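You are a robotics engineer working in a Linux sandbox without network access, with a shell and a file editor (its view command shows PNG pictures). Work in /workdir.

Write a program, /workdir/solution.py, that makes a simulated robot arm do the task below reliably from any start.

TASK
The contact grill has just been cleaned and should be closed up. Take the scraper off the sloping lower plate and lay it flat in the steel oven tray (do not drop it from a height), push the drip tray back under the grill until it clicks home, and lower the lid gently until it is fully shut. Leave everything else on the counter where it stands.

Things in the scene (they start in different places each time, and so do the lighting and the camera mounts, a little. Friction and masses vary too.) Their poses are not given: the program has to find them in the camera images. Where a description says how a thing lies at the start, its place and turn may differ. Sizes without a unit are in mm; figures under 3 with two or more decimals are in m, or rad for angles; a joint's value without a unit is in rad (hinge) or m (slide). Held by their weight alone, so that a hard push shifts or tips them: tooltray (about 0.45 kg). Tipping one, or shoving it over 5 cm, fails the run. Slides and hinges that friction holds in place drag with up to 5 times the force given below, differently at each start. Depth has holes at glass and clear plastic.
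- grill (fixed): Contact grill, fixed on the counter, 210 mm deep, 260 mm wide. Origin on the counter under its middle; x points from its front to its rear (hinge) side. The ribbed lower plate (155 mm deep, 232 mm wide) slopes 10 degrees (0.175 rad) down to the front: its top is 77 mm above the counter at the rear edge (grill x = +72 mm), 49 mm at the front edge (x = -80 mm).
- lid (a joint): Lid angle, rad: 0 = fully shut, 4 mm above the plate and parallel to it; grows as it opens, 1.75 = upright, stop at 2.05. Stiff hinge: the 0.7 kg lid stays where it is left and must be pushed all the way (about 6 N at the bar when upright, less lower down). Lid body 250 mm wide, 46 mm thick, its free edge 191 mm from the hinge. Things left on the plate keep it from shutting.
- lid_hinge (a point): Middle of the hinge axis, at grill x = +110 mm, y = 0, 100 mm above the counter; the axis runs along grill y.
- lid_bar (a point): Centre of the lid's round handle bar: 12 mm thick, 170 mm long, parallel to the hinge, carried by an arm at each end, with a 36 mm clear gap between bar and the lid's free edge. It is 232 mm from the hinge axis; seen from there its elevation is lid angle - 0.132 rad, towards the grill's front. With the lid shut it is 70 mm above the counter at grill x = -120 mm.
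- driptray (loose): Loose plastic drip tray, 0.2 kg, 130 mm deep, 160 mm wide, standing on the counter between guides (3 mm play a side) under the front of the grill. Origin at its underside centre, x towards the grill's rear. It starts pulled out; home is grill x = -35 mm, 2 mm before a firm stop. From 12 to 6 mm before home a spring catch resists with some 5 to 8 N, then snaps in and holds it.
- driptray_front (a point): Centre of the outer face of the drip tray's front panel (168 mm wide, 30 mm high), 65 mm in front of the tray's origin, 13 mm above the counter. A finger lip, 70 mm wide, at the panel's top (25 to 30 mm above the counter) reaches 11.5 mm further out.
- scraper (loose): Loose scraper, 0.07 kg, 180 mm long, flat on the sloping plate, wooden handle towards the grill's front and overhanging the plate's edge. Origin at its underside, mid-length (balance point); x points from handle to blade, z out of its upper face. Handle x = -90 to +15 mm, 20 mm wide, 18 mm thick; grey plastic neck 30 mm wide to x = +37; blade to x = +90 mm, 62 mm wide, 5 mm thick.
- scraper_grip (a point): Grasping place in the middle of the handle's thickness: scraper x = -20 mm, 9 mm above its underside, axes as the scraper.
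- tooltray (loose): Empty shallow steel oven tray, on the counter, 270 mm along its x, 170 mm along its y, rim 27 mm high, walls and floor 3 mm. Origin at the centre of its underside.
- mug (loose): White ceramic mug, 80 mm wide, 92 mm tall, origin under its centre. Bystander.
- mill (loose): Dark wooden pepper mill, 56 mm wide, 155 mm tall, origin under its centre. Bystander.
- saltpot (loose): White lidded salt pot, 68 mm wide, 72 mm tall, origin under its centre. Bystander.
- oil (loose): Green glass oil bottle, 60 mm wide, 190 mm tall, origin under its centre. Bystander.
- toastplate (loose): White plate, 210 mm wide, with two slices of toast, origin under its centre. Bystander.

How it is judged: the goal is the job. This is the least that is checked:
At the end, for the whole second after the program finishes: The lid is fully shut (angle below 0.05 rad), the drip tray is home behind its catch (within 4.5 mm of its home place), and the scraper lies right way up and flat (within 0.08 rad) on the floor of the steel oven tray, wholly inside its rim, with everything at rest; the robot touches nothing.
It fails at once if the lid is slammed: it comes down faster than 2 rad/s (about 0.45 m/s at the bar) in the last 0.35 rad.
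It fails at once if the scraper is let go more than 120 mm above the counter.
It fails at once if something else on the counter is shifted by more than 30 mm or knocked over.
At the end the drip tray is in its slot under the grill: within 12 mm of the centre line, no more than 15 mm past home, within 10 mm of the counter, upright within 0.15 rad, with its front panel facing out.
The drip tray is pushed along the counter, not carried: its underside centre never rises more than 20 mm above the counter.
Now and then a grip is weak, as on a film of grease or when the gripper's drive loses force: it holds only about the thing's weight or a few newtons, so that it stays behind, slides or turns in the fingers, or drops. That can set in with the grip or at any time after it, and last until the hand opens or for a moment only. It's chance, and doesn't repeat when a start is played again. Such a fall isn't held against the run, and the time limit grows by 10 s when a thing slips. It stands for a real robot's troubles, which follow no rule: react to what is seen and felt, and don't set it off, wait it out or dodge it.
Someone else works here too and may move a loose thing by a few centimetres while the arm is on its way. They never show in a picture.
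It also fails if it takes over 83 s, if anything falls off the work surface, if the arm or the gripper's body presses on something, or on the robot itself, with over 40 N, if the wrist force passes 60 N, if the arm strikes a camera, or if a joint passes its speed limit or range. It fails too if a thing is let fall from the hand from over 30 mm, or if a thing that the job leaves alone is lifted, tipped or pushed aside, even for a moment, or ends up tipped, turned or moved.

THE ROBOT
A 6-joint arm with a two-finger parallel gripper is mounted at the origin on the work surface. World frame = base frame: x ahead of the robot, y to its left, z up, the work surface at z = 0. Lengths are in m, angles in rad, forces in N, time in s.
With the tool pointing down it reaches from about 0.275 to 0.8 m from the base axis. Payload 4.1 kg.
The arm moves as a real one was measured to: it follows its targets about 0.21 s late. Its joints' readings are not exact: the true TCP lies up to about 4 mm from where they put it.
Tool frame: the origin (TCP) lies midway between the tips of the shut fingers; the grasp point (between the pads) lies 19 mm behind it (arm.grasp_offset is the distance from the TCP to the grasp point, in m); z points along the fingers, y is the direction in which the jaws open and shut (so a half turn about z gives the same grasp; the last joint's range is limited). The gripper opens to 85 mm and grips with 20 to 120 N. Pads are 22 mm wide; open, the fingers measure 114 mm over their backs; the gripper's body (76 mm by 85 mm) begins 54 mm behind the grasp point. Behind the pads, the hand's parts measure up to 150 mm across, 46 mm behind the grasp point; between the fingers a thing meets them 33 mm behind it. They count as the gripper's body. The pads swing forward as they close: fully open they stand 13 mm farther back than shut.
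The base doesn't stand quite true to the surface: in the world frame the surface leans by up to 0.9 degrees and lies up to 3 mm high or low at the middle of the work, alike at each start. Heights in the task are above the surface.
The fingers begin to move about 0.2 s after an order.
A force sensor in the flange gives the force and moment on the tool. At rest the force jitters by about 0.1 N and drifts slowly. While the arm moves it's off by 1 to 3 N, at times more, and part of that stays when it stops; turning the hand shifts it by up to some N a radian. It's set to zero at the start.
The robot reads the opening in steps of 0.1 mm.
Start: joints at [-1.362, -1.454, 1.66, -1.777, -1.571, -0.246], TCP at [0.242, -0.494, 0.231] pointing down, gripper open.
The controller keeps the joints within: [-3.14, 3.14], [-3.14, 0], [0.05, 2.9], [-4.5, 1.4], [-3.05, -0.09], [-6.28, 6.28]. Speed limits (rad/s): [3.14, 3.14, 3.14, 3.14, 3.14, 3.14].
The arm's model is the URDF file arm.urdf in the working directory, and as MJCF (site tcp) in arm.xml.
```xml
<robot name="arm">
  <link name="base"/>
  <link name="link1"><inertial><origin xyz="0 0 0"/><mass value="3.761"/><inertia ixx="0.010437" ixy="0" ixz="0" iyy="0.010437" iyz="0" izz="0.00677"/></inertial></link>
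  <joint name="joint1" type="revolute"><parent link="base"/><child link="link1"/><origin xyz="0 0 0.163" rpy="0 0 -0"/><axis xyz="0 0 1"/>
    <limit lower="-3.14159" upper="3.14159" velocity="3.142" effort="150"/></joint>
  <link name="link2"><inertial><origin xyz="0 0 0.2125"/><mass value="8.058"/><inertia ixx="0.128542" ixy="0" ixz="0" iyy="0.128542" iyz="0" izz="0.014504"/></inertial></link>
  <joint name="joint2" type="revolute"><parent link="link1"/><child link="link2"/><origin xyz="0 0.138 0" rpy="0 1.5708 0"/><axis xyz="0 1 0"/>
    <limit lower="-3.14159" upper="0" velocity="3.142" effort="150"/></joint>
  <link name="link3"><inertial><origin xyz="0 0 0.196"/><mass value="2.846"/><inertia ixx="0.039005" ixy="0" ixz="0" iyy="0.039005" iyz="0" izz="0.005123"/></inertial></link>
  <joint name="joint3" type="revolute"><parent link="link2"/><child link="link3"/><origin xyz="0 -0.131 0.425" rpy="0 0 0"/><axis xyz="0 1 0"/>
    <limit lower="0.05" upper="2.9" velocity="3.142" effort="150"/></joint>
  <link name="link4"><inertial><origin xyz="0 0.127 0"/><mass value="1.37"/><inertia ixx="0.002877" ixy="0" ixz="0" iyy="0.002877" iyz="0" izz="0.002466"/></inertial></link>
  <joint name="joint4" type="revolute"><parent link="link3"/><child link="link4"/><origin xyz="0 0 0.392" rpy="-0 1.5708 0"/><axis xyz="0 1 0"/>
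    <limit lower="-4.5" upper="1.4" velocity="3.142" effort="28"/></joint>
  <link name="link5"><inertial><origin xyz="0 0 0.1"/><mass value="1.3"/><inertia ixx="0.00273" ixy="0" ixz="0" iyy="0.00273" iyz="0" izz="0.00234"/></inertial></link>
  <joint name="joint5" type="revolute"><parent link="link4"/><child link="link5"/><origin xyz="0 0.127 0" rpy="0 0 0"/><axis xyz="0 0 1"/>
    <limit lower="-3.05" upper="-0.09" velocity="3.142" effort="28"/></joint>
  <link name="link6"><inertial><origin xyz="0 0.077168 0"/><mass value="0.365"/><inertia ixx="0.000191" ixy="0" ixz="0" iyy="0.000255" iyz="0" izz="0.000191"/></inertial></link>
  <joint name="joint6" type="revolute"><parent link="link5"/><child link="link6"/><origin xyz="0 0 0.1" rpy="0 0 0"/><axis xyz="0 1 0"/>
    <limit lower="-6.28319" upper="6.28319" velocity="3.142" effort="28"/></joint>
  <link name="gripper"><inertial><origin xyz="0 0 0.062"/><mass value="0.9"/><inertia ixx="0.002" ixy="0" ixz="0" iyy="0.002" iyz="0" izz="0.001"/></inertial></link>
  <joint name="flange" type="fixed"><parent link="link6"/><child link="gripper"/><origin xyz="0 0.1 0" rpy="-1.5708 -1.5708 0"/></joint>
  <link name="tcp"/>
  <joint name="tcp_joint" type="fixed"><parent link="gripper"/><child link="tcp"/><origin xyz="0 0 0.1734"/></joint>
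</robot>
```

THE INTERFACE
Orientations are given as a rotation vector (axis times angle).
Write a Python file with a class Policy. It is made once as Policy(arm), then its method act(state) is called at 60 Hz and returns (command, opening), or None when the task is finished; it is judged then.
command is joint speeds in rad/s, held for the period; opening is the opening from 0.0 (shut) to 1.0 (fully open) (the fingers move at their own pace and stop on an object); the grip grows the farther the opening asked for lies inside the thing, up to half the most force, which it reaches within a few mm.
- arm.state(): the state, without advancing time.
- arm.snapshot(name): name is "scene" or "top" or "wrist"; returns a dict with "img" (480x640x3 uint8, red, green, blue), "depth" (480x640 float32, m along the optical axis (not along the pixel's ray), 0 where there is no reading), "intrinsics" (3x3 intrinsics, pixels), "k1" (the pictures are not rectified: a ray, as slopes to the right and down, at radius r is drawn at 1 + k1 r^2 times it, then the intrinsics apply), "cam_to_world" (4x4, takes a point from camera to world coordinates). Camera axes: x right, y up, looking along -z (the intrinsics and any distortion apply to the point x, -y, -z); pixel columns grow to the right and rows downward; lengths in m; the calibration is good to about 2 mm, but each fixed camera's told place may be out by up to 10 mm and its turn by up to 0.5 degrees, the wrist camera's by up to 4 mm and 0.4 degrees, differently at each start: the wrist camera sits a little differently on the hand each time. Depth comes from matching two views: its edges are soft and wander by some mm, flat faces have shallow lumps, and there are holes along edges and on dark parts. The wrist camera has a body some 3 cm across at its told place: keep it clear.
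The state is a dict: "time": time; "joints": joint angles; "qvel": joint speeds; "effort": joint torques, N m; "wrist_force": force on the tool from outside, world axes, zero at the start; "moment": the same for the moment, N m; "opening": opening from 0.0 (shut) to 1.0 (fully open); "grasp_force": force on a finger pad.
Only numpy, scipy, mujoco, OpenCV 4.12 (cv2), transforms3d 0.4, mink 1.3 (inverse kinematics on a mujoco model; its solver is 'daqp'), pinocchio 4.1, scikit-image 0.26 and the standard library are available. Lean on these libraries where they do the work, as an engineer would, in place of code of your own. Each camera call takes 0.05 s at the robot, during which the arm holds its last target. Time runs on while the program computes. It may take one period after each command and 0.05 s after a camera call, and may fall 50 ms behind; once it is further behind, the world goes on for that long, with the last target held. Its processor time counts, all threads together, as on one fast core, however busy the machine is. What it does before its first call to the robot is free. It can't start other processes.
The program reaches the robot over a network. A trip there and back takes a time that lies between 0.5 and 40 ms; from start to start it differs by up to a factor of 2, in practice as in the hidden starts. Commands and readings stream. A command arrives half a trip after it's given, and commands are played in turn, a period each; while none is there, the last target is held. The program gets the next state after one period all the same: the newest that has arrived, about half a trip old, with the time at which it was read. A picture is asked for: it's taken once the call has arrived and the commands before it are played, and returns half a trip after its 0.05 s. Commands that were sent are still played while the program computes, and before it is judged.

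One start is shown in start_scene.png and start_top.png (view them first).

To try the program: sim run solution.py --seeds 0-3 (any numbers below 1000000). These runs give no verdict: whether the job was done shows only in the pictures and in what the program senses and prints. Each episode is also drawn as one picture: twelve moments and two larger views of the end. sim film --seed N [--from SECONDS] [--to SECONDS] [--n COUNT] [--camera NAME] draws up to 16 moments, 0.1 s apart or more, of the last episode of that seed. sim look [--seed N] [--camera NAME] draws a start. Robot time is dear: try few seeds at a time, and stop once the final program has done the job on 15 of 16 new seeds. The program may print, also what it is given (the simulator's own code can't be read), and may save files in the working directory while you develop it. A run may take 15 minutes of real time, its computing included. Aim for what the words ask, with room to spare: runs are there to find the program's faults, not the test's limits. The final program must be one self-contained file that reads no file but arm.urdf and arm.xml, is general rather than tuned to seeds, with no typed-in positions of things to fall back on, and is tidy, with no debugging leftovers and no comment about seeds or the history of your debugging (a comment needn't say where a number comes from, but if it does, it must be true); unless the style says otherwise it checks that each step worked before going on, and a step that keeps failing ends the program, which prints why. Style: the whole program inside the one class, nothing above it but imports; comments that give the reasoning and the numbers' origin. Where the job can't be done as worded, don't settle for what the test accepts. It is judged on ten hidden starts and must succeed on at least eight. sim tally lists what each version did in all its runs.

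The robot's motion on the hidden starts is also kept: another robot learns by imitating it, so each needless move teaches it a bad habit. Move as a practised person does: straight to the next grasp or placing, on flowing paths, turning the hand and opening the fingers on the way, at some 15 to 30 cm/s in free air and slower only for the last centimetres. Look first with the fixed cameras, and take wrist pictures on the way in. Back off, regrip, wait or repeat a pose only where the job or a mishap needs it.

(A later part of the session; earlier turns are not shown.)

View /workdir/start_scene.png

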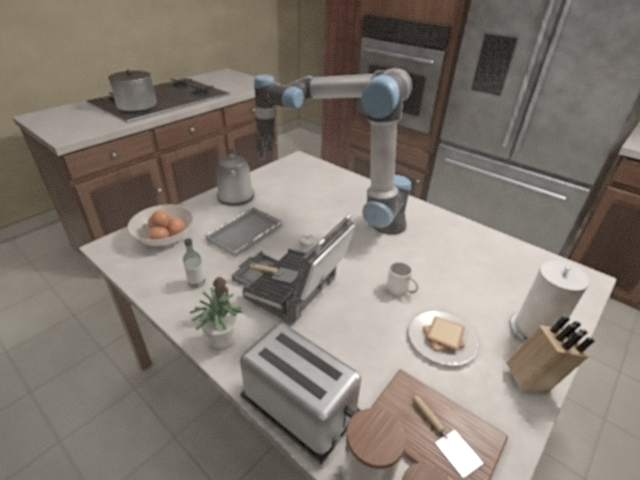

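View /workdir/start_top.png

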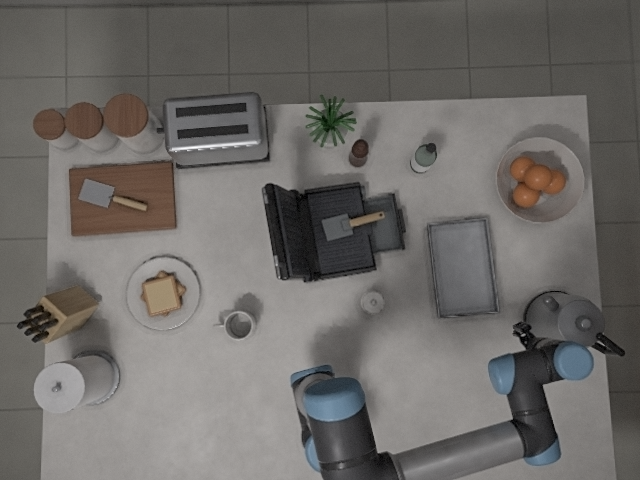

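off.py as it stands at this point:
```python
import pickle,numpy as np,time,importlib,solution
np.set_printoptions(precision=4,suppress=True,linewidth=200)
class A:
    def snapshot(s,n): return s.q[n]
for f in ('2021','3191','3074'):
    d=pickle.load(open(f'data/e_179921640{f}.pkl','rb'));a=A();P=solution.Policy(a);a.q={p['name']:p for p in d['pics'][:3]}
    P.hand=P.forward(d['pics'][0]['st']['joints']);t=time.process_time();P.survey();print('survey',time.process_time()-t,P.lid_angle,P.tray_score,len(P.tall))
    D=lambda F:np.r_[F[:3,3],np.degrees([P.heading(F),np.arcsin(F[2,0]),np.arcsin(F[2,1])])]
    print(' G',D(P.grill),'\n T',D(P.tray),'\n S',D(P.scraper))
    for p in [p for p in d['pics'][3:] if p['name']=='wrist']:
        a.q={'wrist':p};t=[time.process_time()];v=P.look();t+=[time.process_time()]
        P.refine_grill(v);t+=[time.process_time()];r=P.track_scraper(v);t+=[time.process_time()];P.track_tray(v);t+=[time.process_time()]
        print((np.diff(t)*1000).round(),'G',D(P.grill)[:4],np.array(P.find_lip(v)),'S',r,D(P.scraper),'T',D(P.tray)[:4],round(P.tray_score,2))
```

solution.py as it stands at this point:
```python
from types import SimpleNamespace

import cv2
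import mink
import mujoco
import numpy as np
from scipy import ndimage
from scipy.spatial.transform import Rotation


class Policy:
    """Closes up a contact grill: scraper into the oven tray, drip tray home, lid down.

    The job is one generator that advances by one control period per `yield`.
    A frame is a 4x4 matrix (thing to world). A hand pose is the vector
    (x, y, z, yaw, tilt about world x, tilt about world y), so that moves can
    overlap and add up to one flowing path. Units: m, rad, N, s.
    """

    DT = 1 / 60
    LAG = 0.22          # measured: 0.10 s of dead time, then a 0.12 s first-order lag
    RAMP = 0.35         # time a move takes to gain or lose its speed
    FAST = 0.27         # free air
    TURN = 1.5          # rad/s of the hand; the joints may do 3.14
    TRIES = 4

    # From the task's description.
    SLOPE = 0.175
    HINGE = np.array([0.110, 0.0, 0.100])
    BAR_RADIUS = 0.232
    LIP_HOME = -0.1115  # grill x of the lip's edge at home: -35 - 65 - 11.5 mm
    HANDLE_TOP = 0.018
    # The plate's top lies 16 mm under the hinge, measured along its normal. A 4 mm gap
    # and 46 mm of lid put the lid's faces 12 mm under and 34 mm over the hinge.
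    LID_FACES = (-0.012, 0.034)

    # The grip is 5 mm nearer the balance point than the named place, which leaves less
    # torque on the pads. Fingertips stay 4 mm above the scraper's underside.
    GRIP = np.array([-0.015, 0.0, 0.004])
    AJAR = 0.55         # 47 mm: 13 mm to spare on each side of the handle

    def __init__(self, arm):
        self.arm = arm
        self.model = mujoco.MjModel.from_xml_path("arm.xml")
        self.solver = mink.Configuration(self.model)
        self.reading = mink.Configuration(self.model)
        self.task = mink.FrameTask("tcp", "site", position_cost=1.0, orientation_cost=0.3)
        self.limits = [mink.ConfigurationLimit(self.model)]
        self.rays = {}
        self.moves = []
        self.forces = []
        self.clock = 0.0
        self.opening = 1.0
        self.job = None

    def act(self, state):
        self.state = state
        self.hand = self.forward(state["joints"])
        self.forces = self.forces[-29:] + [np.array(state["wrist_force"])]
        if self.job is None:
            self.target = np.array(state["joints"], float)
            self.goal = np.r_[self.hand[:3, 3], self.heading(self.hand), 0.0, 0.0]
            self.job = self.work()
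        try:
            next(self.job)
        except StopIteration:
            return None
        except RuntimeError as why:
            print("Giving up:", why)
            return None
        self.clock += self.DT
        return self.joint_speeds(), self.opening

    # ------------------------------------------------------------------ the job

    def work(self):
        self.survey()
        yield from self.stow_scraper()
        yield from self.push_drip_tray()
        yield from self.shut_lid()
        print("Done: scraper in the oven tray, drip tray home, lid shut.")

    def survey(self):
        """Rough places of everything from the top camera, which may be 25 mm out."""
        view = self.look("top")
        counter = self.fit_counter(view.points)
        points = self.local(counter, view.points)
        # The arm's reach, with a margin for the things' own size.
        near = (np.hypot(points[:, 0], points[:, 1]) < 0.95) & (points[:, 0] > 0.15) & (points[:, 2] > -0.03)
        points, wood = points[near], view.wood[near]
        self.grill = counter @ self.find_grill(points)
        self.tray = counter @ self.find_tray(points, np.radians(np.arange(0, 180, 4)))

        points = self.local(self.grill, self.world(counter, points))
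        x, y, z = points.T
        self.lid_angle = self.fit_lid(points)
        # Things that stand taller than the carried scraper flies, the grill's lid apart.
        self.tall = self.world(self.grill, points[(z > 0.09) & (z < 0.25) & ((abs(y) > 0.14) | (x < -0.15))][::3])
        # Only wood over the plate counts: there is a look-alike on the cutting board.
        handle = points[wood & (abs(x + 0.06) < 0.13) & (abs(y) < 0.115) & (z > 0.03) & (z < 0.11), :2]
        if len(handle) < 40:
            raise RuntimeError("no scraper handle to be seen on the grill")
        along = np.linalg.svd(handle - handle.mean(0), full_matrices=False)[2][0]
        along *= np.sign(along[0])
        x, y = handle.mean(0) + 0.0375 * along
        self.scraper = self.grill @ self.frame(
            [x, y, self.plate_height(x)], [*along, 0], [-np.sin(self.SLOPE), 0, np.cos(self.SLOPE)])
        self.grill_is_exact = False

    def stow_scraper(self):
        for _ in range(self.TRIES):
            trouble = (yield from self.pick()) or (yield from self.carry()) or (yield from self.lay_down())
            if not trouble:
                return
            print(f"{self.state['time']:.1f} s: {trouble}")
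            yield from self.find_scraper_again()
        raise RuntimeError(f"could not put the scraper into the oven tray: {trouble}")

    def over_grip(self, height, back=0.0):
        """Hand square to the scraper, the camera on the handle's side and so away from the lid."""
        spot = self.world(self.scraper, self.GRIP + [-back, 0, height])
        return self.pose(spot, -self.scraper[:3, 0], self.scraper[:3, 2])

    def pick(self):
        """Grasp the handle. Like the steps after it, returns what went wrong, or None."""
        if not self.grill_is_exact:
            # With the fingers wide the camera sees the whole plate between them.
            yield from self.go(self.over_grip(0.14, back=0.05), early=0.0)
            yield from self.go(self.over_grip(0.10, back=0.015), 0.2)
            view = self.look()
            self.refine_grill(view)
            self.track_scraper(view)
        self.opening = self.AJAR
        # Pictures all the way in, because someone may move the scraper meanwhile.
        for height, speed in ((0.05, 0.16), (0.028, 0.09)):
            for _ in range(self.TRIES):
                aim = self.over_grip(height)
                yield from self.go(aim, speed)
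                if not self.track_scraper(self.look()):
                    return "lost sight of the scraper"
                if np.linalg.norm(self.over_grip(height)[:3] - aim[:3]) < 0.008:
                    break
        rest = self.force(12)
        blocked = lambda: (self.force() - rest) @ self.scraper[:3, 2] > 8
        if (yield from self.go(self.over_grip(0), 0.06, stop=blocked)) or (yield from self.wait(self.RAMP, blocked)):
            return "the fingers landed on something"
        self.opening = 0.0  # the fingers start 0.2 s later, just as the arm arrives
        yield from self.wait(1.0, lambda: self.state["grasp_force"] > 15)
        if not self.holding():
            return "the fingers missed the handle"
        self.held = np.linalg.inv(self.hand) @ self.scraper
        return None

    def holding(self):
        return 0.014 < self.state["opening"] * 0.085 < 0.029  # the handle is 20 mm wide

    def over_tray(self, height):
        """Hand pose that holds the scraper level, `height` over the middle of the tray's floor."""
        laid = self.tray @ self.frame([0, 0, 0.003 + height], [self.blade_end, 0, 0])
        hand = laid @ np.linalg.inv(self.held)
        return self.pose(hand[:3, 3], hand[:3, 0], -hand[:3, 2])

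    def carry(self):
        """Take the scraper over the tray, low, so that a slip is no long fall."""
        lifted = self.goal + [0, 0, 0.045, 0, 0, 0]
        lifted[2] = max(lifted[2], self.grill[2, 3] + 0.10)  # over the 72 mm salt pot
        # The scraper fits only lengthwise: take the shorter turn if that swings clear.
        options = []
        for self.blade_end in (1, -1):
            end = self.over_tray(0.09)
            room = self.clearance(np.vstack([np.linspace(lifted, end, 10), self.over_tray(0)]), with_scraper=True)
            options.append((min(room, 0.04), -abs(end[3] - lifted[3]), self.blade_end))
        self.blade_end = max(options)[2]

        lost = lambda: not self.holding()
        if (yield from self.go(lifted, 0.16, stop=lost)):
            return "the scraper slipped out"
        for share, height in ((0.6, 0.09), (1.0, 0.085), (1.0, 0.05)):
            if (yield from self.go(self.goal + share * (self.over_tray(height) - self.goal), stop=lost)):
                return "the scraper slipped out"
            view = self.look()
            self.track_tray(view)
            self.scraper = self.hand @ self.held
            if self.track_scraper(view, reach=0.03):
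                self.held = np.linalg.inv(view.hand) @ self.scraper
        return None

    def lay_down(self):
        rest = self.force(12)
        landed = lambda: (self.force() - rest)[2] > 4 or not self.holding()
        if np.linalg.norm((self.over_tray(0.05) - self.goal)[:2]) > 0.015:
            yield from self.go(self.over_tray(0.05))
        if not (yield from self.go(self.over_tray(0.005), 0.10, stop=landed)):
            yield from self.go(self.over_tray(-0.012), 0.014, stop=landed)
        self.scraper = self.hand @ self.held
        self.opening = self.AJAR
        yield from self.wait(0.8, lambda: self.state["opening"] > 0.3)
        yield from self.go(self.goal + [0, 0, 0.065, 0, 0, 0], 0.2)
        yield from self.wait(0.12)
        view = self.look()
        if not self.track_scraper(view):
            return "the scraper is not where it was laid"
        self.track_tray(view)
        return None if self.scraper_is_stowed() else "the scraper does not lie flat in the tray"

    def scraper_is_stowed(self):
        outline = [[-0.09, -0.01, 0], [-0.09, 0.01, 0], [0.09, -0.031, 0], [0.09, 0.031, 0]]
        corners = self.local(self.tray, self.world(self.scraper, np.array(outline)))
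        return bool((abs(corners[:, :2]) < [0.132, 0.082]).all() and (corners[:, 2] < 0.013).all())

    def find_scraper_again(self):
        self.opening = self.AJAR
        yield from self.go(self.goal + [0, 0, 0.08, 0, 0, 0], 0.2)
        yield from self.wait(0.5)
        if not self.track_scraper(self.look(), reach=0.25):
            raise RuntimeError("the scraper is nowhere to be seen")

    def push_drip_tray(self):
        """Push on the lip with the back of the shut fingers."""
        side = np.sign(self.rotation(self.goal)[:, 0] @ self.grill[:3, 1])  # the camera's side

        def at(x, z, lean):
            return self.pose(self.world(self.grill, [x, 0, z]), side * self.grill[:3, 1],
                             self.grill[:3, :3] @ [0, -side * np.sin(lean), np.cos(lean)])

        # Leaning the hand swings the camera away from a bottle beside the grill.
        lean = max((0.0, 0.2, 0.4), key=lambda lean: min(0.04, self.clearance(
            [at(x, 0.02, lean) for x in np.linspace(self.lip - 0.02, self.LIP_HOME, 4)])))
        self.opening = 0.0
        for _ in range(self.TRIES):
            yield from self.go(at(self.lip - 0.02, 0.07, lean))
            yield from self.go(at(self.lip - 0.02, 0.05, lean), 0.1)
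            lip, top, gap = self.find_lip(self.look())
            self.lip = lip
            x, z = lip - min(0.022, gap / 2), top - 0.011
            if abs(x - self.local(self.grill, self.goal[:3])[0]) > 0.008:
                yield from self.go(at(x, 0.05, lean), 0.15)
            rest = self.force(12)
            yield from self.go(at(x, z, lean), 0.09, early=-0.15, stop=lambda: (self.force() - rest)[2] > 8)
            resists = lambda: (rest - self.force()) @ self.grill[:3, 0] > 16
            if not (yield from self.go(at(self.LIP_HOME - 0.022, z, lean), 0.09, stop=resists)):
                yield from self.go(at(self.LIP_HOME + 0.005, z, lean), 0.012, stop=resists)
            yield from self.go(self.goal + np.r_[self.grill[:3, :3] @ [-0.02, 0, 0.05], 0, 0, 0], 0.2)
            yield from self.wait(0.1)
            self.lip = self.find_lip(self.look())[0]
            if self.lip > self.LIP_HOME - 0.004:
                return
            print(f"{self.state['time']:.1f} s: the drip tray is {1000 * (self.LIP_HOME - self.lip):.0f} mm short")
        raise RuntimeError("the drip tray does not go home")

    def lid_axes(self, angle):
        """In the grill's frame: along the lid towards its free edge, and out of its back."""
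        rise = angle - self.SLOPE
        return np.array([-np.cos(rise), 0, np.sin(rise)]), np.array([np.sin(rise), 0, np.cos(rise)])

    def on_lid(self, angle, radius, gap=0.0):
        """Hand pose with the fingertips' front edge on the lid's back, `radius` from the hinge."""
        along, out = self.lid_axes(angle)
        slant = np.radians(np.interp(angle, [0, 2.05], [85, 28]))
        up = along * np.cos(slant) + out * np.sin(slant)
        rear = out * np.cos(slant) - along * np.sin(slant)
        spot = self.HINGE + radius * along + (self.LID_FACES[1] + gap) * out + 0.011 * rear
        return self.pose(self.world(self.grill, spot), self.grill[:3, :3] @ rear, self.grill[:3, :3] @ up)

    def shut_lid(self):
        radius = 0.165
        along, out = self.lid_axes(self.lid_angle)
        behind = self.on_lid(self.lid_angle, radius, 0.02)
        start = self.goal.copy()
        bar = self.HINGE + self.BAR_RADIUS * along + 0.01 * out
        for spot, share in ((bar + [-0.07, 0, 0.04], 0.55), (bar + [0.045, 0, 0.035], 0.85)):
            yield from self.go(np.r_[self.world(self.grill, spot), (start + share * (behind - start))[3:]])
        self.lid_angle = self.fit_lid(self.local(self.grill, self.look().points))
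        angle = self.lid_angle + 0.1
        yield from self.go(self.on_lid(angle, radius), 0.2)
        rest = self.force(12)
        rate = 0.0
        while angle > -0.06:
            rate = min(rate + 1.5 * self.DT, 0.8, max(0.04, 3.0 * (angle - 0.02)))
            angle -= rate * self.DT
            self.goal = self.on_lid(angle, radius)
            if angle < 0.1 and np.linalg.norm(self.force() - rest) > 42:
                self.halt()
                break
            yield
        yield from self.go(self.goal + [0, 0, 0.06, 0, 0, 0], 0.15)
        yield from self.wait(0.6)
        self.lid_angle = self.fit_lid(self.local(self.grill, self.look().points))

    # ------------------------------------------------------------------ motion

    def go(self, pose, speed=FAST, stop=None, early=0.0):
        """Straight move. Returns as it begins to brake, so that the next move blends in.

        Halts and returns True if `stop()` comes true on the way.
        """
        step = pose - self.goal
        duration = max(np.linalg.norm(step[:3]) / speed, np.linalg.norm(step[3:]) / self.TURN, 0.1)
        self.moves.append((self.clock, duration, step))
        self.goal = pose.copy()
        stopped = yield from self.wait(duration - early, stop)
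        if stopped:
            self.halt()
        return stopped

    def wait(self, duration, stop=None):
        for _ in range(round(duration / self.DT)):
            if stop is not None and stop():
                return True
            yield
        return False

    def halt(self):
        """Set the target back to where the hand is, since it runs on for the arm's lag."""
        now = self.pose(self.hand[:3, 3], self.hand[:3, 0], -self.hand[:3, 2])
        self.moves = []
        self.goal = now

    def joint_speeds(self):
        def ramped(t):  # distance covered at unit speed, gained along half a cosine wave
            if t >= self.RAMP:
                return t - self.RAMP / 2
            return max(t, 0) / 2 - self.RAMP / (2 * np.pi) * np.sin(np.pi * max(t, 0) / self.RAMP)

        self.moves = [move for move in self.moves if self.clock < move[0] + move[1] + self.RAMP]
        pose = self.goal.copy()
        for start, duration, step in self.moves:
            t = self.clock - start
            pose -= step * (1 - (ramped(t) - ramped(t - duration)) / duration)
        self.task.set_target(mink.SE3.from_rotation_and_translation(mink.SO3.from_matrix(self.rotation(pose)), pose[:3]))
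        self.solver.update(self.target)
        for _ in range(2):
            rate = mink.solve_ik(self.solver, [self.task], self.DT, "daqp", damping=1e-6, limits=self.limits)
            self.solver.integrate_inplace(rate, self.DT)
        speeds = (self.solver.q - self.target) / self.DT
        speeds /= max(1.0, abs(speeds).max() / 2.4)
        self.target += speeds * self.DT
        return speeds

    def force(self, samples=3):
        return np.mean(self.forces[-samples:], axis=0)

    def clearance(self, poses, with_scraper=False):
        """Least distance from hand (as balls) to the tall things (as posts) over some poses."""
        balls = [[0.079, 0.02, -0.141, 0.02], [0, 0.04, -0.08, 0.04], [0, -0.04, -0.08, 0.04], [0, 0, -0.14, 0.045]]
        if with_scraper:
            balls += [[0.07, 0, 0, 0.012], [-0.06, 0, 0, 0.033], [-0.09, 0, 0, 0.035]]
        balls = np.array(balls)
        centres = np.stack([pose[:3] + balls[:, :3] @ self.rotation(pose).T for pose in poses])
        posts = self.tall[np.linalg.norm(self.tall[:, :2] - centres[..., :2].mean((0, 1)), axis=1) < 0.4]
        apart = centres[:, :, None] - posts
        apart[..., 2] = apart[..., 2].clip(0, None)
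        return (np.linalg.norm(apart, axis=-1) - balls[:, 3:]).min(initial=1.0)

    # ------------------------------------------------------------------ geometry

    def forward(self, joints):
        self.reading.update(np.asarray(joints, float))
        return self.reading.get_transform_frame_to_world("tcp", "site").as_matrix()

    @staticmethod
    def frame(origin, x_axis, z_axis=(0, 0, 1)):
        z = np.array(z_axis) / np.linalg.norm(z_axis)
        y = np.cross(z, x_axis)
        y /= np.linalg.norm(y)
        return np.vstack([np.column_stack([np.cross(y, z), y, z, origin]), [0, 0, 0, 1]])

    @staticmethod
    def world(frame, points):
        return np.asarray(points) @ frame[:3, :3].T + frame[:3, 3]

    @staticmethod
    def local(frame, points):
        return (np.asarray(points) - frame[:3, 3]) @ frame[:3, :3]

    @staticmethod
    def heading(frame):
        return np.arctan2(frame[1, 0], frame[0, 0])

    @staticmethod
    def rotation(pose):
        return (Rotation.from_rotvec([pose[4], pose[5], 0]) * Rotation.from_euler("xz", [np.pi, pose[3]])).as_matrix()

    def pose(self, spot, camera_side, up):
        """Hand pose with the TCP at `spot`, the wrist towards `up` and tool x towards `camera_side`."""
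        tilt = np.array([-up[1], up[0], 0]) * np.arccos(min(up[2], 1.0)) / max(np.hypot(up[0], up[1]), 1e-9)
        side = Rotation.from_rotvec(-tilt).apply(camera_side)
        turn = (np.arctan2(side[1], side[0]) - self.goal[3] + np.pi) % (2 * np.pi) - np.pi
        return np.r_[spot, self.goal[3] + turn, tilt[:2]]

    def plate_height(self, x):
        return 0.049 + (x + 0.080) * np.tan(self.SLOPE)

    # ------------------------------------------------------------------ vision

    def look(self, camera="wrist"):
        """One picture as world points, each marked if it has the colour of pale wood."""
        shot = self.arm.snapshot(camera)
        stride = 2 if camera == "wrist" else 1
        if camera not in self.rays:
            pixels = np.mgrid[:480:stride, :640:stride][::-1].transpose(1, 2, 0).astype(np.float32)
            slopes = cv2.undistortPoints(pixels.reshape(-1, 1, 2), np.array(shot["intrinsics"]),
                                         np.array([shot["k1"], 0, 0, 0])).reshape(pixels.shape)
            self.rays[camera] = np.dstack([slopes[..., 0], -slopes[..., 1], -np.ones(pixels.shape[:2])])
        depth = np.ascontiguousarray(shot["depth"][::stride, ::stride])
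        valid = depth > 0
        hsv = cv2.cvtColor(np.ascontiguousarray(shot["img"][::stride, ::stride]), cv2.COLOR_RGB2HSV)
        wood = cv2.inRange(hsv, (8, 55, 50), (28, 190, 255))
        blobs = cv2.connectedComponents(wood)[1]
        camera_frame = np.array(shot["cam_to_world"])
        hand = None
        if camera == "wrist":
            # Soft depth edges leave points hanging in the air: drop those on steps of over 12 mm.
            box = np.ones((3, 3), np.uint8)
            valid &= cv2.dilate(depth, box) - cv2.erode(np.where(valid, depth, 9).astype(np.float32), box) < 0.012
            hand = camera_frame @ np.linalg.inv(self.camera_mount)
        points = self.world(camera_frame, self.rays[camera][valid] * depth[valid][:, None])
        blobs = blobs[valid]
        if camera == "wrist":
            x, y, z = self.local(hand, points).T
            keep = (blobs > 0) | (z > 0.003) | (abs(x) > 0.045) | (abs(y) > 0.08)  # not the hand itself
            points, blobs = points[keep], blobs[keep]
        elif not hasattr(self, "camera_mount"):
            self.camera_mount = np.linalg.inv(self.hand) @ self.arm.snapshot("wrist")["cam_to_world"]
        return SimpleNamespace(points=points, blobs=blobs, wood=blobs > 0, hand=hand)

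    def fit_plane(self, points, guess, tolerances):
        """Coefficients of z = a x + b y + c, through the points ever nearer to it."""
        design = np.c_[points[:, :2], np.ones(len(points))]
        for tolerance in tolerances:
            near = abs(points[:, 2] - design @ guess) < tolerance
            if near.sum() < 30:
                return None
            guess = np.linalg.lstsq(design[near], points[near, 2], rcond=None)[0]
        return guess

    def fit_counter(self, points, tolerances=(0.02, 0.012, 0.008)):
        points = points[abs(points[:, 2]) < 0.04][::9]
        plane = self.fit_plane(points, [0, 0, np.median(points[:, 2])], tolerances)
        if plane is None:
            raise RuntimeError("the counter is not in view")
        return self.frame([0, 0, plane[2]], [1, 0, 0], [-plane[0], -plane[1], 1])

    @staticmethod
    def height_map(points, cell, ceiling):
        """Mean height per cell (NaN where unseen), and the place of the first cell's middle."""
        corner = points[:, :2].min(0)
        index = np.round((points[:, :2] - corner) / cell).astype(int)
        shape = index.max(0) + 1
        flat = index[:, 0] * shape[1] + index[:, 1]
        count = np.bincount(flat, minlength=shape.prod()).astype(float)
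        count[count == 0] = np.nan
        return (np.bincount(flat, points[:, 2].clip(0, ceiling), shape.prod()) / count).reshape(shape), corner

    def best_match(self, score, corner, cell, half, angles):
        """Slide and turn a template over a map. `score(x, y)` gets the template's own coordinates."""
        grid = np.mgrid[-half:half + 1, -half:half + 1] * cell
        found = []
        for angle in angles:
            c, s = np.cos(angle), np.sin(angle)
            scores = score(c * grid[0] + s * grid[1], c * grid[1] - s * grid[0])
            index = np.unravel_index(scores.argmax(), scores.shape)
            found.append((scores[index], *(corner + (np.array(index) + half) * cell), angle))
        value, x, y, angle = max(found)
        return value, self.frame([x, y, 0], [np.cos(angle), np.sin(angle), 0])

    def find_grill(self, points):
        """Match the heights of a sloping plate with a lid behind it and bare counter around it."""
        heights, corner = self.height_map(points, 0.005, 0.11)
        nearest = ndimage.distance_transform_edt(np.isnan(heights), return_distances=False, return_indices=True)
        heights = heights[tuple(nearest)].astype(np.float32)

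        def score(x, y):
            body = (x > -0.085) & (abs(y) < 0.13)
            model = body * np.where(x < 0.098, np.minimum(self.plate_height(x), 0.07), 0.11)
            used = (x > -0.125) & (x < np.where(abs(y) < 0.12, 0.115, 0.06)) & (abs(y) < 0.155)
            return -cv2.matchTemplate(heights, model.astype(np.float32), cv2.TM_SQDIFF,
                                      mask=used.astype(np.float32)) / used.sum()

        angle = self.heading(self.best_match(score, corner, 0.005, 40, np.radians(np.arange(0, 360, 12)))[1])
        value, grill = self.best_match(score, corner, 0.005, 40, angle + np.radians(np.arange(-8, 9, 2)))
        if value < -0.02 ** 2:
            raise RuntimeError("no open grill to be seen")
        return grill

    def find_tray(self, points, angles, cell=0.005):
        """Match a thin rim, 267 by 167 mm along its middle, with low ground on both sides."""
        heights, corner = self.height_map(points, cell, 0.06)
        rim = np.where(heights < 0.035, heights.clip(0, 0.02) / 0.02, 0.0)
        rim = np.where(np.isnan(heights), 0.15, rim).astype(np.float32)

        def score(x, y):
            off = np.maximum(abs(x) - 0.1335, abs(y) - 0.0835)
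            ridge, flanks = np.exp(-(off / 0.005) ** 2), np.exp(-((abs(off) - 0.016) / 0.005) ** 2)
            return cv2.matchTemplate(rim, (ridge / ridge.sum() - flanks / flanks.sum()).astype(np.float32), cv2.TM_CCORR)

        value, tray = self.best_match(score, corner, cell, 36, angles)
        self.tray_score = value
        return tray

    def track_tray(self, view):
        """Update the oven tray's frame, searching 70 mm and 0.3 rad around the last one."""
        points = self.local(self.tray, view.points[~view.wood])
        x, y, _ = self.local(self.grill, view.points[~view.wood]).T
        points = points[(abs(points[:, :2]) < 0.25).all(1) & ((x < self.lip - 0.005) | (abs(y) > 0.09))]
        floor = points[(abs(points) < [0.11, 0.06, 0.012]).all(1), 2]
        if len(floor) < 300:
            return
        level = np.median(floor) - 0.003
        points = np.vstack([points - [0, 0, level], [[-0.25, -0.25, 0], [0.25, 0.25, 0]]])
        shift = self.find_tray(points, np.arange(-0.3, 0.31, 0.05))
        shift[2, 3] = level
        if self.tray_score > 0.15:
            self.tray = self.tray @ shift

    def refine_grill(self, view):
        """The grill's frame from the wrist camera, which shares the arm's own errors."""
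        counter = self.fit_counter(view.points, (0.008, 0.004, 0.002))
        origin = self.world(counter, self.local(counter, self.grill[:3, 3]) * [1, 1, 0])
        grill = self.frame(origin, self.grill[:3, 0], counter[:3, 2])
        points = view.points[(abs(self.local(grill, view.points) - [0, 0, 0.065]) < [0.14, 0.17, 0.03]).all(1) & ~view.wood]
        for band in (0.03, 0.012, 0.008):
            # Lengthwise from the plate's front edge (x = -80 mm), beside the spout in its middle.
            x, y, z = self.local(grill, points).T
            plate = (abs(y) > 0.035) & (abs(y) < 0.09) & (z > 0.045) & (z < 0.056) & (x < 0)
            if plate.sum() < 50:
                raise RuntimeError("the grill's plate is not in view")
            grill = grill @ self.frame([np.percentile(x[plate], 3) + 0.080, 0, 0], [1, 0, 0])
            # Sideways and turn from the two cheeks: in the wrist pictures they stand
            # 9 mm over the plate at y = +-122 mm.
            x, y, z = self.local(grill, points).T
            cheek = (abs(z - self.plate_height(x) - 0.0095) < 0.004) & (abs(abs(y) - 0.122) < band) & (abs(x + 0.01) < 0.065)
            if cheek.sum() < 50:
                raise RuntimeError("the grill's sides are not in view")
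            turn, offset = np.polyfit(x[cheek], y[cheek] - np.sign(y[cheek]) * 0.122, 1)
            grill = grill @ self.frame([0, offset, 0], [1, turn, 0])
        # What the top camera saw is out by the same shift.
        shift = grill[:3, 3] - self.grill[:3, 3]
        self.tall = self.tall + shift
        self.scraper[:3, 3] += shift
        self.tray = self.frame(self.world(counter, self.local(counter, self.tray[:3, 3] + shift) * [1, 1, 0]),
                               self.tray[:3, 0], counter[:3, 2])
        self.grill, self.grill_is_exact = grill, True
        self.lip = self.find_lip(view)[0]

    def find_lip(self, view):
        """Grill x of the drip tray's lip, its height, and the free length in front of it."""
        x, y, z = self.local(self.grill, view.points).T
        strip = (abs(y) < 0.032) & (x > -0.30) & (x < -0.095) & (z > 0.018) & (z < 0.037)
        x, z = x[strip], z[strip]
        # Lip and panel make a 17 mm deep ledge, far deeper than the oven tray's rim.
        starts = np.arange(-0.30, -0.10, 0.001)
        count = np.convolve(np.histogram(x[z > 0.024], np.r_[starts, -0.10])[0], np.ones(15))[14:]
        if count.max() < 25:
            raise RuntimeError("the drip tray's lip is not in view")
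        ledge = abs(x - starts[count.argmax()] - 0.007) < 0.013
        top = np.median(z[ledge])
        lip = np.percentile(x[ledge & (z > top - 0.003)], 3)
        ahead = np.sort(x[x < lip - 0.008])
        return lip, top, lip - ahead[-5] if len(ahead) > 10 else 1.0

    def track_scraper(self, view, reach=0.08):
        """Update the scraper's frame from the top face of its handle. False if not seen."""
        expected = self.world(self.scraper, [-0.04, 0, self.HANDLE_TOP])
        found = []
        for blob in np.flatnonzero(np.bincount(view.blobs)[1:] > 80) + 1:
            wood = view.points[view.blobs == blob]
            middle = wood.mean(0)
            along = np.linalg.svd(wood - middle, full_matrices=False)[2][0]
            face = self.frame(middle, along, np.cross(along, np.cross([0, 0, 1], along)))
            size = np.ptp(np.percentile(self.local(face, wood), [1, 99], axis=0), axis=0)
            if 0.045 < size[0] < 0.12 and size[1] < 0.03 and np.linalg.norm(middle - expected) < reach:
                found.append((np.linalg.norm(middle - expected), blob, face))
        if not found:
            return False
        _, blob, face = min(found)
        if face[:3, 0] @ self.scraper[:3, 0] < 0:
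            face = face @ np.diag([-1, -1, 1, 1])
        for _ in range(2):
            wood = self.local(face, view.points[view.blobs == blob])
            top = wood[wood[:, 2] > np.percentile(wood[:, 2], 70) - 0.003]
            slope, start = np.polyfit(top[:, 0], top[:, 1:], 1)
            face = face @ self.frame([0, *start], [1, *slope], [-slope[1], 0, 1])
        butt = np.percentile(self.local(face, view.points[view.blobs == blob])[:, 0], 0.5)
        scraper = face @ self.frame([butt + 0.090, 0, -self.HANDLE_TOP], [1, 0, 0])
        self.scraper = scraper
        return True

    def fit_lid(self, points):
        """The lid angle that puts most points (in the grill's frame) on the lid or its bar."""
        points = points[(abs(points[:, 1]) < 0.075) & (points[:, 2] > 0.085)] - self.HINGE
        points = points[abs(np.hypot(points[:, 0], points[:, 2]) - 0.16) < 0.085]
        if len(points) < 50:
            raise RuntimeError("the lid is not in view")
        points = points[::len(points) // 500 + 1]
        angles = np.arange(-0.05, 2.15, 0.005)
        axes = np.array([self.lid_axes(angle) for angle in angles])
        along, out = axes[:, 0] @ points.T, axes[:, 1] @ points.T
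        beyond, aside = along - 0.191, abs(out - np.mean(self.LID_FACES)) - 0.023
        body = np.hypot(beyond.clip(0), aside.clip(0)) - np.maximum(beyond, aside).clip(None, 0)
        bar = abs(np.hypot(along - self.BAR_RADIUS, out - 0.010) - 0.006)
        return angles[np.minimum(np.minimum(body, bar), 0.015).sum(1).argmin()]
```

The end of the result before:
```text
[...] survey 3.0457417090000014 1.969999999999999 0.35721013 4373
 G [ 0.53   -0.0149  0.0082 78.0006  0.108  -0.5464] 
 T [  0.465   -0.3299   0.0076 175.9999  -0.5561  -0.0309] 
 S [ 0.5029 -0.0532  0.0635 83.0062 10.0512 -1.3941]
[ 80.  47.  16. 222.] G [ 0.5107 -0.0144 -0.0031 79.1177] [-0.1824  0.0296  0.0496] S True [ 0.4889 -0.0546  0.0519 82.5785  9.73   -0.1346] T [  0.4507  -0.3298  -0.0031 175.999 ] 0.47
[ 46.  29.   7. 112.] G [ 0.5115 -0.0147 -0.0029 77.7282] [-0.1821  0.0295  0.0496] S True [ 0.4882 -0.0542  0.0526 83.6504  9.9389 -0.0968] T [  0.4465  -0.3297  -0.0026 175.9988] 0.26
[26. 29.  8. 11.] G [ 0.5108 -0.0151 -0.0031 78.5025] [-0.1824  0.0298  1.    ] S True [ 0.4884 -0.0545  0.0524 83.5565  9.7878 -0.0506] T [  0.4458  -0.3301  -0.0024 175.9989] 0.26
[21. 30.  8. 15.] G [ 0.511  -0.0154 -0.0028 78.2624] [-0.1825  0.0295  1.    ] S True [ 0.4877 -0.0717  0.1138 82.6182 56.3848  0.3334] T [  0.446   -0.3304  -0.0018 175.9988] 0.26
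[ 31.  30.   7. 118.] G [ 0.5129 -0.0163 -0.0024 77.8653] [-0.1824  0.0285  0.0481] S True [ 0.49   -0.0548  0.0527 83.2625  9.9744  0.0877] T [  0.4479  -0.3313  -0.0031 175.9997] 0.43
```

```bash
cd /workdir; env | grep -i -E "thread|omp"; OMP_NUM_THREADS=1 OPENBLAS_NUM_THREADS=1 python -c "
import cv2;print(cv2.getNumThreads());cv2.setNumThreads(1)
import cProfile,pstats
cProfile.run(open('off.py').read(),'p.out');pstats.Stats('p.out').sort_stats('tottime').print_stats(14)" | cut -c1-150 | grep -v "^ [GTS]"; python -c "
import solution,numpy as np,time
P=solution.Policy(None);P.target=np.array([-1.362, -1.454, 1.66, -1.777, -1.571, -0.246]);H=P.forward(P.target);P.goal=np.r_[H[:3,3],P.heading(H),0,0]
t=time.process_time()
for i in range(100):P.joint_speeds()
print((time.process_time()-t)*10)"
```

```text
4
survey 3.406917089 1.939999999999999 0.3344691 3616
[24. 20.  7. 72.] G [ 0.6263 -0.0149  0.0001 75.8651] [-0.1712  0.0298  0.0473] S True [ 0.6539 -0.058   0.0573 61.8454  9.9871 -0.0296] T [  0.4174  
[10. 17.  6. 64.] G [ 0.6269 -0.0155 -0.0006 75.6489] [-0.1724  0.0294  0.0441] S True [ 0.6548 -0.0568  0.0571 62.0792  9.9447 -0.0627] T [  0.4179  
[11. 18.  6.  7.] G [ 0.6263 -0.0159 -0.0006 75.2821] [-0.1718  0.0297  0.0416] S True [ 0.6544 -0.0568  0.0567 61.9418  9.6532 -0.0489] T [  0.4173  
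[ 9. 16.  8. 10.] G [ 0.6259 -0.0159 -0.0004 75.4205] [-0.1716  0.0296  1.    ] S True [ 0.6536 -0.0572  0.0569 61.877   9.8439  0.0111] T [  0.417   
[12. 18.  7. 59.] G [ 0.6253 -0.0167 -0.0014 75.119 ] [-0.1712  0.0289  0.0438] S True [ 0.6534 -0.0584  0.0554 61.6153  9.208   0.0414] T [  0.4164  
survey 1.3750426719999993 1.7499999999999991 0.29795876 3365
[15. 11.  6. 52.] G [  0.4511   0.1065  -0.0001 112.6762] [-0.1717  0.0295  1.    ] S True [  0.448    0.0551   0.0547 109.969   10.2291   0.0767] T [
[ 7. 10.  4.  6.] G [  0.4525   0.1064  -0.0001 113.2346] [-0.1716  0.0297  1.    ] S True [  0.4479   0.0562   0.0546 111.5942   9.8854  -0.0461] T [
[ 7. 10.  3.  5.] G [  0.4526   0.1063  -0.0009 112.7176] [-0.1717  0.0297  1.    ] S True [  0.4487   0.0567   0.054  110.5435   9.9067   0.0195] T [
[ 7. 12.  4.  5.] G [  0.4526   0.1063  -0.001  112.5683] [-0.1694  0.0293  1.    ] S True [  0.4485   0.0559   0.0536 111.1118   9.9045  -0.0448] T [
[ 9. 15.  5. 51.] G [  0.4502   0.1009  -0.0013 112.6903] [-0.1708  0.0296  1.    ] S True [  0.4455   0.0518   0.0538 110.8107   9.722   -0.0163] T [
survey 1.1245282240000005 1.969999999999999 0.35721013 4373
[14. 10.  4. 50.] G [ 0.5107 -0.0144 -0.0031 79.1177] [-0.1824  0.0296  0.0496] S True [ 0.4889 -0.0546  0.0519 82.5785  9.73   -0.1346] T [  0.4507  
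[ 8. 13.  6. 47.] G [ 0.5115 -0.0147 -0.0029 77.7282] [-0.1821  0.0295  0.0496] S True [ 0.4882 -0.0542  0.0526 83.6504  9.9389 -0.0968] T [  0.4465  
[ 8. 14.  4.  5.] G [ 0.5108 -0.0151 -0.0031 78.5025] [-0.1824  0.0298  1.    ] S True [ 0.4884 -0.0545  0.0524 83.5565  9.7878 -0.0506] T [  0.4458  
[ 6. 10.  3.  5.] G [ 0.511  -0.0154 -0.0028 78.2624] [-0.1825  0.0295  1.    ] S True [ 0.4877 -0.0717  0.1138 82.6182 56.3848  0.3334] T [  0.446   
[ 6. 11.  3. 40.] G [ 0.5129 -0.0163 -0.0024 77.8653] [-0.1824  0.0285  0.0481] S True [ 0.49   -0.0548  0.0527 83.2625  9.9744  0.0877] T [  0.4479  
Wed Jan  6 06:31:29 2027    p.out

         574888 function calls (560227 primitive calls) in 7.953 seconds

   Ordered by: internal time
   List reduced from 2142 to 14 due to restriction <14>

   ncalls  tottime  percall  cumtime  percall filename:lineno(function)
      356    2.455    0.007    2.455    0.007 {matchTemplate}
       18    1.163    0.065    3.587    0.199 /workdir/solution.py:396(look)
        6    0.348    0.058    0.348    0.058 {undistortPoints}
       69    0.345    0.005    0.345    0.005 /workdir/solution.py:368(world)
        3    0.274    0.091    0.274    0.091 {built-in method _pickle.load}
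      286    0.123    0.000    0.123    0.000 /workdir/solution.py:372(local)
     2171    0.102    0.000    0.102    0.000 {method 'reduce' of 'numpy.ufunc' objects}
    75/58    0.058    0.001    0.112    0.002 {built-in method _imp.exec_dynamic}
       17    0.053    0.003    2.608    0.153 /workdir/solution.py:455(best_match)
       15    0.050    0.003    0.478    0.032 /workdir/solution.py:501(track_tray)


0.3285595200000002
```

```bash
cd /workdir; cat > ed.py <<'E'
import re
def sub(old,new):
    s=open('solution.py').read(); assert s.count(old)==1,(s.count(old),old); open('solution.py','w').write(s.replace(old,new))
def fn(name,new):
    s=open('solution.py').read()
    m=re.search(r'(    @staticmethod\n)?    def %s\(.*?(?=\n\n    (def |@|# ---)|\Z)'%name,s,re.S); assert m,name
    a,b=m.span()
    if not new: b+=2
    s=s[:a]+new.strip('\n')+s[b:]
    open('solution.py','w').write(s.rstrip('\n')+'\n')
E
cat > e1.py <<'E'
from ed import *
sub("from scipy import ndimage\n","from scipy import ndimage, optimize\n")
sub("        self.arm = arm\n","        cv2.setNumThreads(1)  # all threads' time counts, and the arrays are small\n        self.arm = arm\n")
sub("        self.rays = {}\n","        self.rays = {}\n        self.camera_mount = None\n")
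fn('world','''
    @staticmethod
    def world(frame, points):
        points = np.asarray(points)
        if points.dtype == np.float32 and points.size > 3:  # clouds: OpenCV is the quicker
            return cv2.transform(points[:, None], frame[:3])[:, 0]
        return points @ frame[:3, :3].T + frame[:3, 3]
''')
fn('local','''
    def local(self, frame, points):
        return self.world(np.linalg.inv(frame), points)
''')
fn('look','''
    def look(self, camera="wrist"):
        """One picture as world points, each with the number of its wood-coloured blob (or 0)."""
        shot = self.arm.snapshot(camera)
        stride = 2 if camera == "wrist" else 1
        if camera not in self.rays:
            pixels = cv2.merge(np.meshgrid(*(np.arange(0, n, stride, dtype=np.float32) for n in (640, 480))))
            slopes = cv2.undistortPoints(pixels.reshape(-1, 1, 2), np.array(shot["intrinsics"]), np.array([shot["k1"], 0, 0, 0]))
            self.rays[camera] = cv2.transform(slopes, np.array([[1.0, 0, 0], [0, -1, 0], [0, 0, -1]]))[:, 0]
        depth = np.ascontiguousarray(shot["depth"][::stride, ::stride], np.float32)
        hsv = cv2.cvtColor(np.ascontiguousarray(shot["img"][::stride, ::stride]), cv2.COLOR_RGB2HSV)
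        # The handle is a pale orange; counter, grill, trays and hand have next to no colour.
        wood = cv2.inRange(hsv, (8, 55, 50), (28, 190, 255))
        camera_frame = np.array(shot["cam_to_world"])
        points = self.world(camera_frame, self.rays[camera] * depth.reshape(-1, 1))
        valid = depth > 0
        hand = None
        if camera == "wrist":
            # Soft depth edges leave points hanging in the air: drop those on steps of over 12 mm.
            valid &= cv2.dilate(depth, None) - cv2.erode(np.where(valid, depth, np.float32(9)), None) < 0.012
            if self.camera_mount is None:  # the first picture is taken at rest
                self.camera_mount = np.linalg.inv(self.hand) @ camera_frame
            hand = camera_frame @ np.linalg.inv(self.camera_mount)
            # Drop the hand itself, whose shiny pads also mirror the wood.
            x, y, z = self.local(hand, points).T.reshape(3, *depth.shape)
            valid &= (z > 0.003) | (abs(y) > 0.085) | (abs(x) > np.where(z < -0.035, np.float32(0.045), np.float32(0.02)))
            wood[~valid] = 0
        blobs = cv2.connectedComponents(wood)[1][valid]
        return SimpleNamespace(points=points[valid.ravel()], blobs=blobs, wood=blobs > 0, hand=hand)
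''')
sub('''        view = self.look("top")
''','''        self.look()  # tells where the wrist camera sits on the hand
        view = self.look("top")
''')
sub("self.find_tray(points, np.radians(np.arange(0, 180, 4)))","self.find_tray(points)")
sub("(abs(y) > 0.14) | (x < -0.15))][::3])","(abs(y) > 0.14) | (x < -0.15))][::6])")
sub("points = points[abs(points[:, 2]) < 0.04][::9]","points = points[::23]\n        points = points[abs(points[:, 2]) < 0.04]")
fn('best_match','''
    def best_match(self, score, corner, cell, radius, angles):
        """Slide and turn a template over a map. `score(x, y)` gets the template's own coordinates."""
        half = round(radius / cell)
        grid = (np.mgrid[-half:half + 1, -half:half + 1] * cell).astype(np.float32)
        found = []
        for angle in angles:
            c, s = np.float32([np.cos(angle), np.sin(angle)])
            scores = score(c * grid[0] + s * grid[1], c * grid[1] - s * grid[0])
            index = np.unravel_index(scores.argmax(), scores.shape)
            found.append((scores[index], *(corner + (np.array(index) + half) * cell), angle))
        value, x, y, angle = max(found)
        return value, self.frame([x, y, 0], [np.cos(angle), np.sin(angle), 0])
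''')
fn('find_grill','''
    def find_grill(self, points):
        """Match the heights of a sloping plate with a lid behind it and bare counter around it."""
        def score(x, y):
            body = (x > -0.085) & (abs(y) < 0.13)
            model = body * np.where(x < 0.098, np.minimum(self.plate_height(x), 0.07), 0.11)
            used = (x > -0.125) & (x < np.where(abs(y) < 0.12, 0.115, 0.06)) & (abs(y) < 0.155)
            return -cv2.matchTemplate(heights, model.astype(np.float32), cv2.TM_SQDIFF,
                                      mask=used.astype(np.float32)) / used.sum()

        grill = np.eye(4)
        for cell, angles in ((0.012, np.arange(0, 360, 12)), (0.005, np.arange(-8, 9, 2))):
            heights, corner = self.height_map(points, cell, 0.11)
            nearest = ndimage.distance_transform_edt(np.isnan(heights), return_distances=False, return_indices=True)
            heights = heights[tuple(nearest)].astype(np.float32)
            value, step = self.best_match(score, corner, cell, 0.19, np.radians(angles))
            grill = grill @ step
            points = self.local(step, points)
            points = points[(abs(points[:, 0]) < 0.22) & (abs(points[:, 1]) < 0.22)]
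        if value < -0.02 ** 2:  # over 20 mm rms off
            raise RuntimeError("no open grill to be seen")
        return grill
''')
fn('find_tray','''
    @staticmethod
    def off_rim(x, y):
        """Distance outside the middle of the oven tray's 3 mm walls, in the tray's frame."""
        return np.maximum(abs(x) - 0.1335, abs(y) - 0.0835)

    def find_tray(self, points):
        """Match a thin, low rim of the tray's size with lower ground on both sides."""
        heights, corner = self.height_map(points, 0.007, 0.06)
        rim = np.where(heights < 0.035, heights.clip(0, 0.02) / 0.02, 0.0).astype(np.float32)

        def score(x, y):
            off = self.off_rim(x, y)
            ridge, flanks = np.exp(-(off / 0.006) ** 2), np.exp(-((abs(off) - 0.018) / 0.006) ** 2)
            return cv2.matchTemplate(rim, ridge / ridge.sum() - flanks / flanks.sum(), cv2.TM_CCORR)

        value, tray = self.best_match(score, corner, 0.007, 0.18, np.radians(np.arange(0, 180, 5)))
        self.tray_score = value
        if value < 0.1:
            raise RuntimeError("no oven tray to be seen")
        return tray
''')
fn('track_tray','''
    def track_tray(self, view):
        """Fit the oven tray's frame to the rim in view. What the view leaves open stays as it was."""
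        points = self.local(self.tray, view.points[::2])
        x, y, z = points.T
        floor = z[(abs(x) < 0.11) & (abs(y) < 0.06) & (z < 0.012)]
        if len(floor) < 200:
            return
        level = np.median(floor) - 0.003
        near = abs(self.off_rim(x, y)) < 0.07
        rim = points[near & (abs(z - level - 0.024) < 0.006)]
        # Neither the drip tray nor the side of anything taller is the rim.
        x, y, _ = self.local(self.grill, self.world(self.tray, rim)).T
        rim = rim[(x < self.lip - 0.006) | (abs(y) > 0.095)]
        taller = points[near & (z - level > 0.036)]
        if len(taller) and len(rim):
            rim = rim[np.isinf(spatial.KDTree(taller[::4, :2]).query(rim[:, :2], distance_upper_bound=0.012)[0])]
        if len(rim) < 60:
            return
        rim = rim[::len(rim) // 250 + 1].astype(float)

        def misfit(shift):
            c, s, x, y = np.cos(shift[2]), np.sin(shift[2]), rim[:, 0] - shift[0], rim[:, 1] - shift[1]
            return np.r_[self.off_rim(c * x + s * y, c * y - s * x), shift * [0.3, 0.3, 0.05]]

        shift = np.zeros(3)
        for scale in (0.02, 0.003):
            shift = optimize.least_squares(misfit, shift, loss="cauchy", f_scale=scale, x_scale=[1, 1, 8], max_nfev=10).x
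        self.tray_score = np.mean(abs(misfit(shift)) < 0.005)
        if self.tray_score > 0.6:
            self.tray = self.tray @ self.frame([*shift[:2], level], [np.cos(shift[2]), np.sin(shift[2]), 0])
''')
sub("ndimage, optimize","ndimage, optimize, spatial")
sub("points = view.points[(abs(self.local(grill, view.points) - [0, 0, 0.065]) < [0.14, 0.17, 0.03]).all(1) & ~view.wood]",
"x, y, z = self.local(grill, view.points).T\n        points = view.points[(abs(x) < 0.14) & (abs(y) < 0.17) & (abs(z - 0.065) < 0.03) & ~view.wood]")
fn('track_scraper','''
    def track_scraper(self, view, reach=0.08):
        """Update the scraper's frame from the top face of its handle. False if not seen."""
        expected = self.world(self.scraper, [-0.04, 0, self.HANDLE_TOP])
        points, blobs = view.points[view.wood].astype(float), view.blobs[view.wood]
        found = []
        for blob in np.flatnonzero(np.bincount(blobs, minlength=1) > 80):
            wood = points[blobs == blob]
            middle = wood.mean(0)
            if np.linalg.norm(middle - expected) > reach:
                continue
            along = np.linalg.eigh(np.cov(wood.T))[1][:, 2]
            along *= 1 if along @ self.scraper[:3, 0] > 0 else -1
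            up = self.scraper[:3, 2] - along * (along @ self.scraper[:3, 2])
            face = self.frame(middle, along, up)
            length, width, _ = np.ptp(np.percentile(self.local(face, wood), [1, 99], axis=0), axis=0)
            if 0.035 < length < 0.12 and width < 0.03:  # the mill is wider
                found.append((np.linalg.norm(middle - expected), blob, face))
        if not found:
            return False
        _, blob, face = min(found)
        for _ in range(2):
            wood = self.local(face, points[blobs == blob])
            top = wood[abs(wood[:, 2] - np.percentile(wood[:, 2], 65)) < 0.003]
            slope, start = np.polyfit(top[:, 0], top[:, 1:], 1)
            face = face @ self.frame([0, *start], [1, *slope], [-slope[1], 0, 1])
        # The hand may hide the handle's other end, but not its butt.
        butt = np.percentile(self.local(face, points[blobs == blob])[:, 0], 0.5)
        self.scraper = face @ self.frame([butt + 0.090, 0, -self.HANDLE_TOP], [1, 0, 0])
        # The handle is too narrow to show the roll; the blade shows it when it is in view.
        x, y, z = self.local(self.scraper, view.points).T
        blade = (abs(x - 0.062) < 0.022) & (abs(y) < 0.026) & (abs(z - 0.005) < 0.008)
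        if min(np.sum(y[blade] > 0.015), np.sum(y[blade] < -0.015)) > 30:
            self.scraper = self.scraper @ self.frame([0, 0, 0], [1, 0, 0], [0, -np.polyfit(y[blade], z[blade], 1)[0], 1])
        return True
''')
E
python e1.py && python off.py
```

```text
survey 0.7347254290000003 1.9599999999999989 0.3243415 1802
 G [ 0.6357 -0.0179  0.0019 76.0001  0.0655 -0.2223] 
 T [  0.423   -0.2807   0.001  169.9999  -0.2263  -0.0498] 
 S [ 0.6601 -0.0572  0.0595 62.5466  9.8711  2.0921]
[ 9. 15. 12. 30.] G [ 0.6263 -0.0149  0.0001 75.8642] [-0.1712  0.0298  0.0473] S True [ 0.6532 -0.0576  0.0573 61.9252  9.9513  1.642 ] T [  0.4177  -0.281   -0.0013 169.2386] 1.0
[9. 8. 2. 8.] G [ 0.6269 -0.0156 -0.0006 75.6172] [-0.1724  0.0293  0.0441] S True [ 0.6544 -0.0566  0.0571 62.0792  9.9447  1.7053] T [  0.4184  -0.2808  -0.0013 169.1788] 1.0
[ 8. 11.  3.  0.] G [ 0.6263 -0.0159 -0.0006 75.2956] [-0.1718  0.0297  0.0416] S True [ 0.654  -0.0566  0.0567 61.849   9.6524  1.9346] T [  0.4177  -0.2812  -0.0014 169.1789] 1.0
[3. 5. 3. 0.] G [ 0.6259 -0.0159 -0.0004 75.4398] [-0.1716  0.0296  1.    ] S True [ 0.6531 -0.0569  0.0569 61.863   9.8332  1.9314] T [  0.4174  -0.2811  -0.001  169.1789] 1.0
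[4. 5. 3. 6.] G [ 0.6253 -0.0167 -0.0015 75.0724] [-0.1712  0.0289  0.0438] S True [ 0.653  -0.0582  0.0554 61.5574  9.2256  2.071 ] T [  0.4173  -0.2816   0.0005 169.3305] 1.0
survey 0.37051048600000014 1.754999999999999 0.2922245 1693
 G [  0.4468   0.1184  -0.0065 112.0001   0.2408  -0.2876] 
 T [ 0.402  -0.3303 -0.0092  4.9989  0.2047  0.3144] 
 S [  0.4392   0.0729   0.0495 112.1984  10.2667  -0.3135]
[ 9. 15.  3. 13.] G [  0.4511   0.1065  -0.0001 112.6778] [-0.1718  0.0294  1.    ] S True [  0.448    0.0551   0.0547 109.9672  10.2292   0.2776] T [ 0.4135 -0.3393 -0.0005  5.8965] 1.0
[8. 8. 6. 0.] G [  0.4525   0.1064  -0.0001 113.2097] [-0.1716  0.0297  1.    ] S True [  0.4479   0.0562   0.0546 111.5942   9.8854  -0.0416] T [ 0.4149 -0.3394 -0.0004  5.8964] 1.0
[7. 9. 6. 0.] G [  0.4526   0.1063  -0.0009 112.7121] [-0.1716  0.0297  1.    ] S True [  0.4487   0.0567   0.054  110.595    9.9165   0.1807] T [ 0.415  -0.3395 -0.0009  5.8964] 1.0
[7. 9. 7. 0.] G [  0.4526   0.1063  -0.001  112.5664] [-0.1694  0.0293  1.    ] S True [  0.4485   0.0558   0.0536 111.1119   9.9045   0.4181] T [ 0.4151 -0.3396 -0.0005  5.8965] 1.0
[ 8. 13.  2.  8.] G [  0.4502   0.1009  -0.0014 112.6927] [-0.1708  0.0296  1.    ] S True [  0.4453   0.0517   0.0538 110.8081   9.7221   0.4534] T [ 0.41   -0.3434  0.0004  5.9243] 1.0
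survey 0.3906672950000001 1.9799999999999989 0.32944962 2185
 G [ 0.5252 -0.0152  0.0081 78.0006  0.1251 -0.5825] 
 T [  0.465   -0.3349   0.0075 174.9997  -0.5934  -0.0532] 
 S [ 0.5029 -0.0532  0.0637 83.0003 10.0653 -1.4293]
[ 9. 10.  7. 15.] G [ 0.5107 -0.0144 -0.0032 79.1188] [-0.1824  0.0296  0.0496] S True [ 0.4892 -0.0546  0.0518 82.6526  9.7348 -0.3809] T [  0.4481  -0.3288  -0.0031 176.3554] 1.0
[ 9. 14.  7. 10.] G [ 0.5116 -0.0147 -0.0029 77.7179] [-0.1821  0.0295  0.0496] S True [ 0.4884 -0.0542  0.0526 83.6495  9.939  -1.312 ] T [  0.4486  -0.328   -0.0026 176.3675] 1.0
[12. 10.  7.  0.] G [ 0.5108 -0.0151 -0.0031 78.5097] [-0.1825  0.0298  1.    ] S True [ 0.4888 -0.0546  0.0523 83.6067  9.7743 -0.79  ] T [  0.4479  -0.3283  -0.0024 176.3675] 1.0
[ 8. 14.  7.  0.] G [ 0.511  -0.0154 -0.0027 78.2627] [-0.1825  0.0295  1.    ] S True [ 0.4893 -0.0535  0.0528 83.5192  9.8192 -0.3698] T [  0.4481  -0.3286  -0.0018 176.3675] 1.0
[ 8. 14.  3.  7.] G [ 0.5129 -0.0162 -0.0024 77.8813] [-0.1825  0.0285  0.0481] S True [ 0.4901 -0.0548  0.0527 83.2505  9.9607 -0.8485] T [  0.4505  -0.3294  -0.0031 176.2052] 1.0
```

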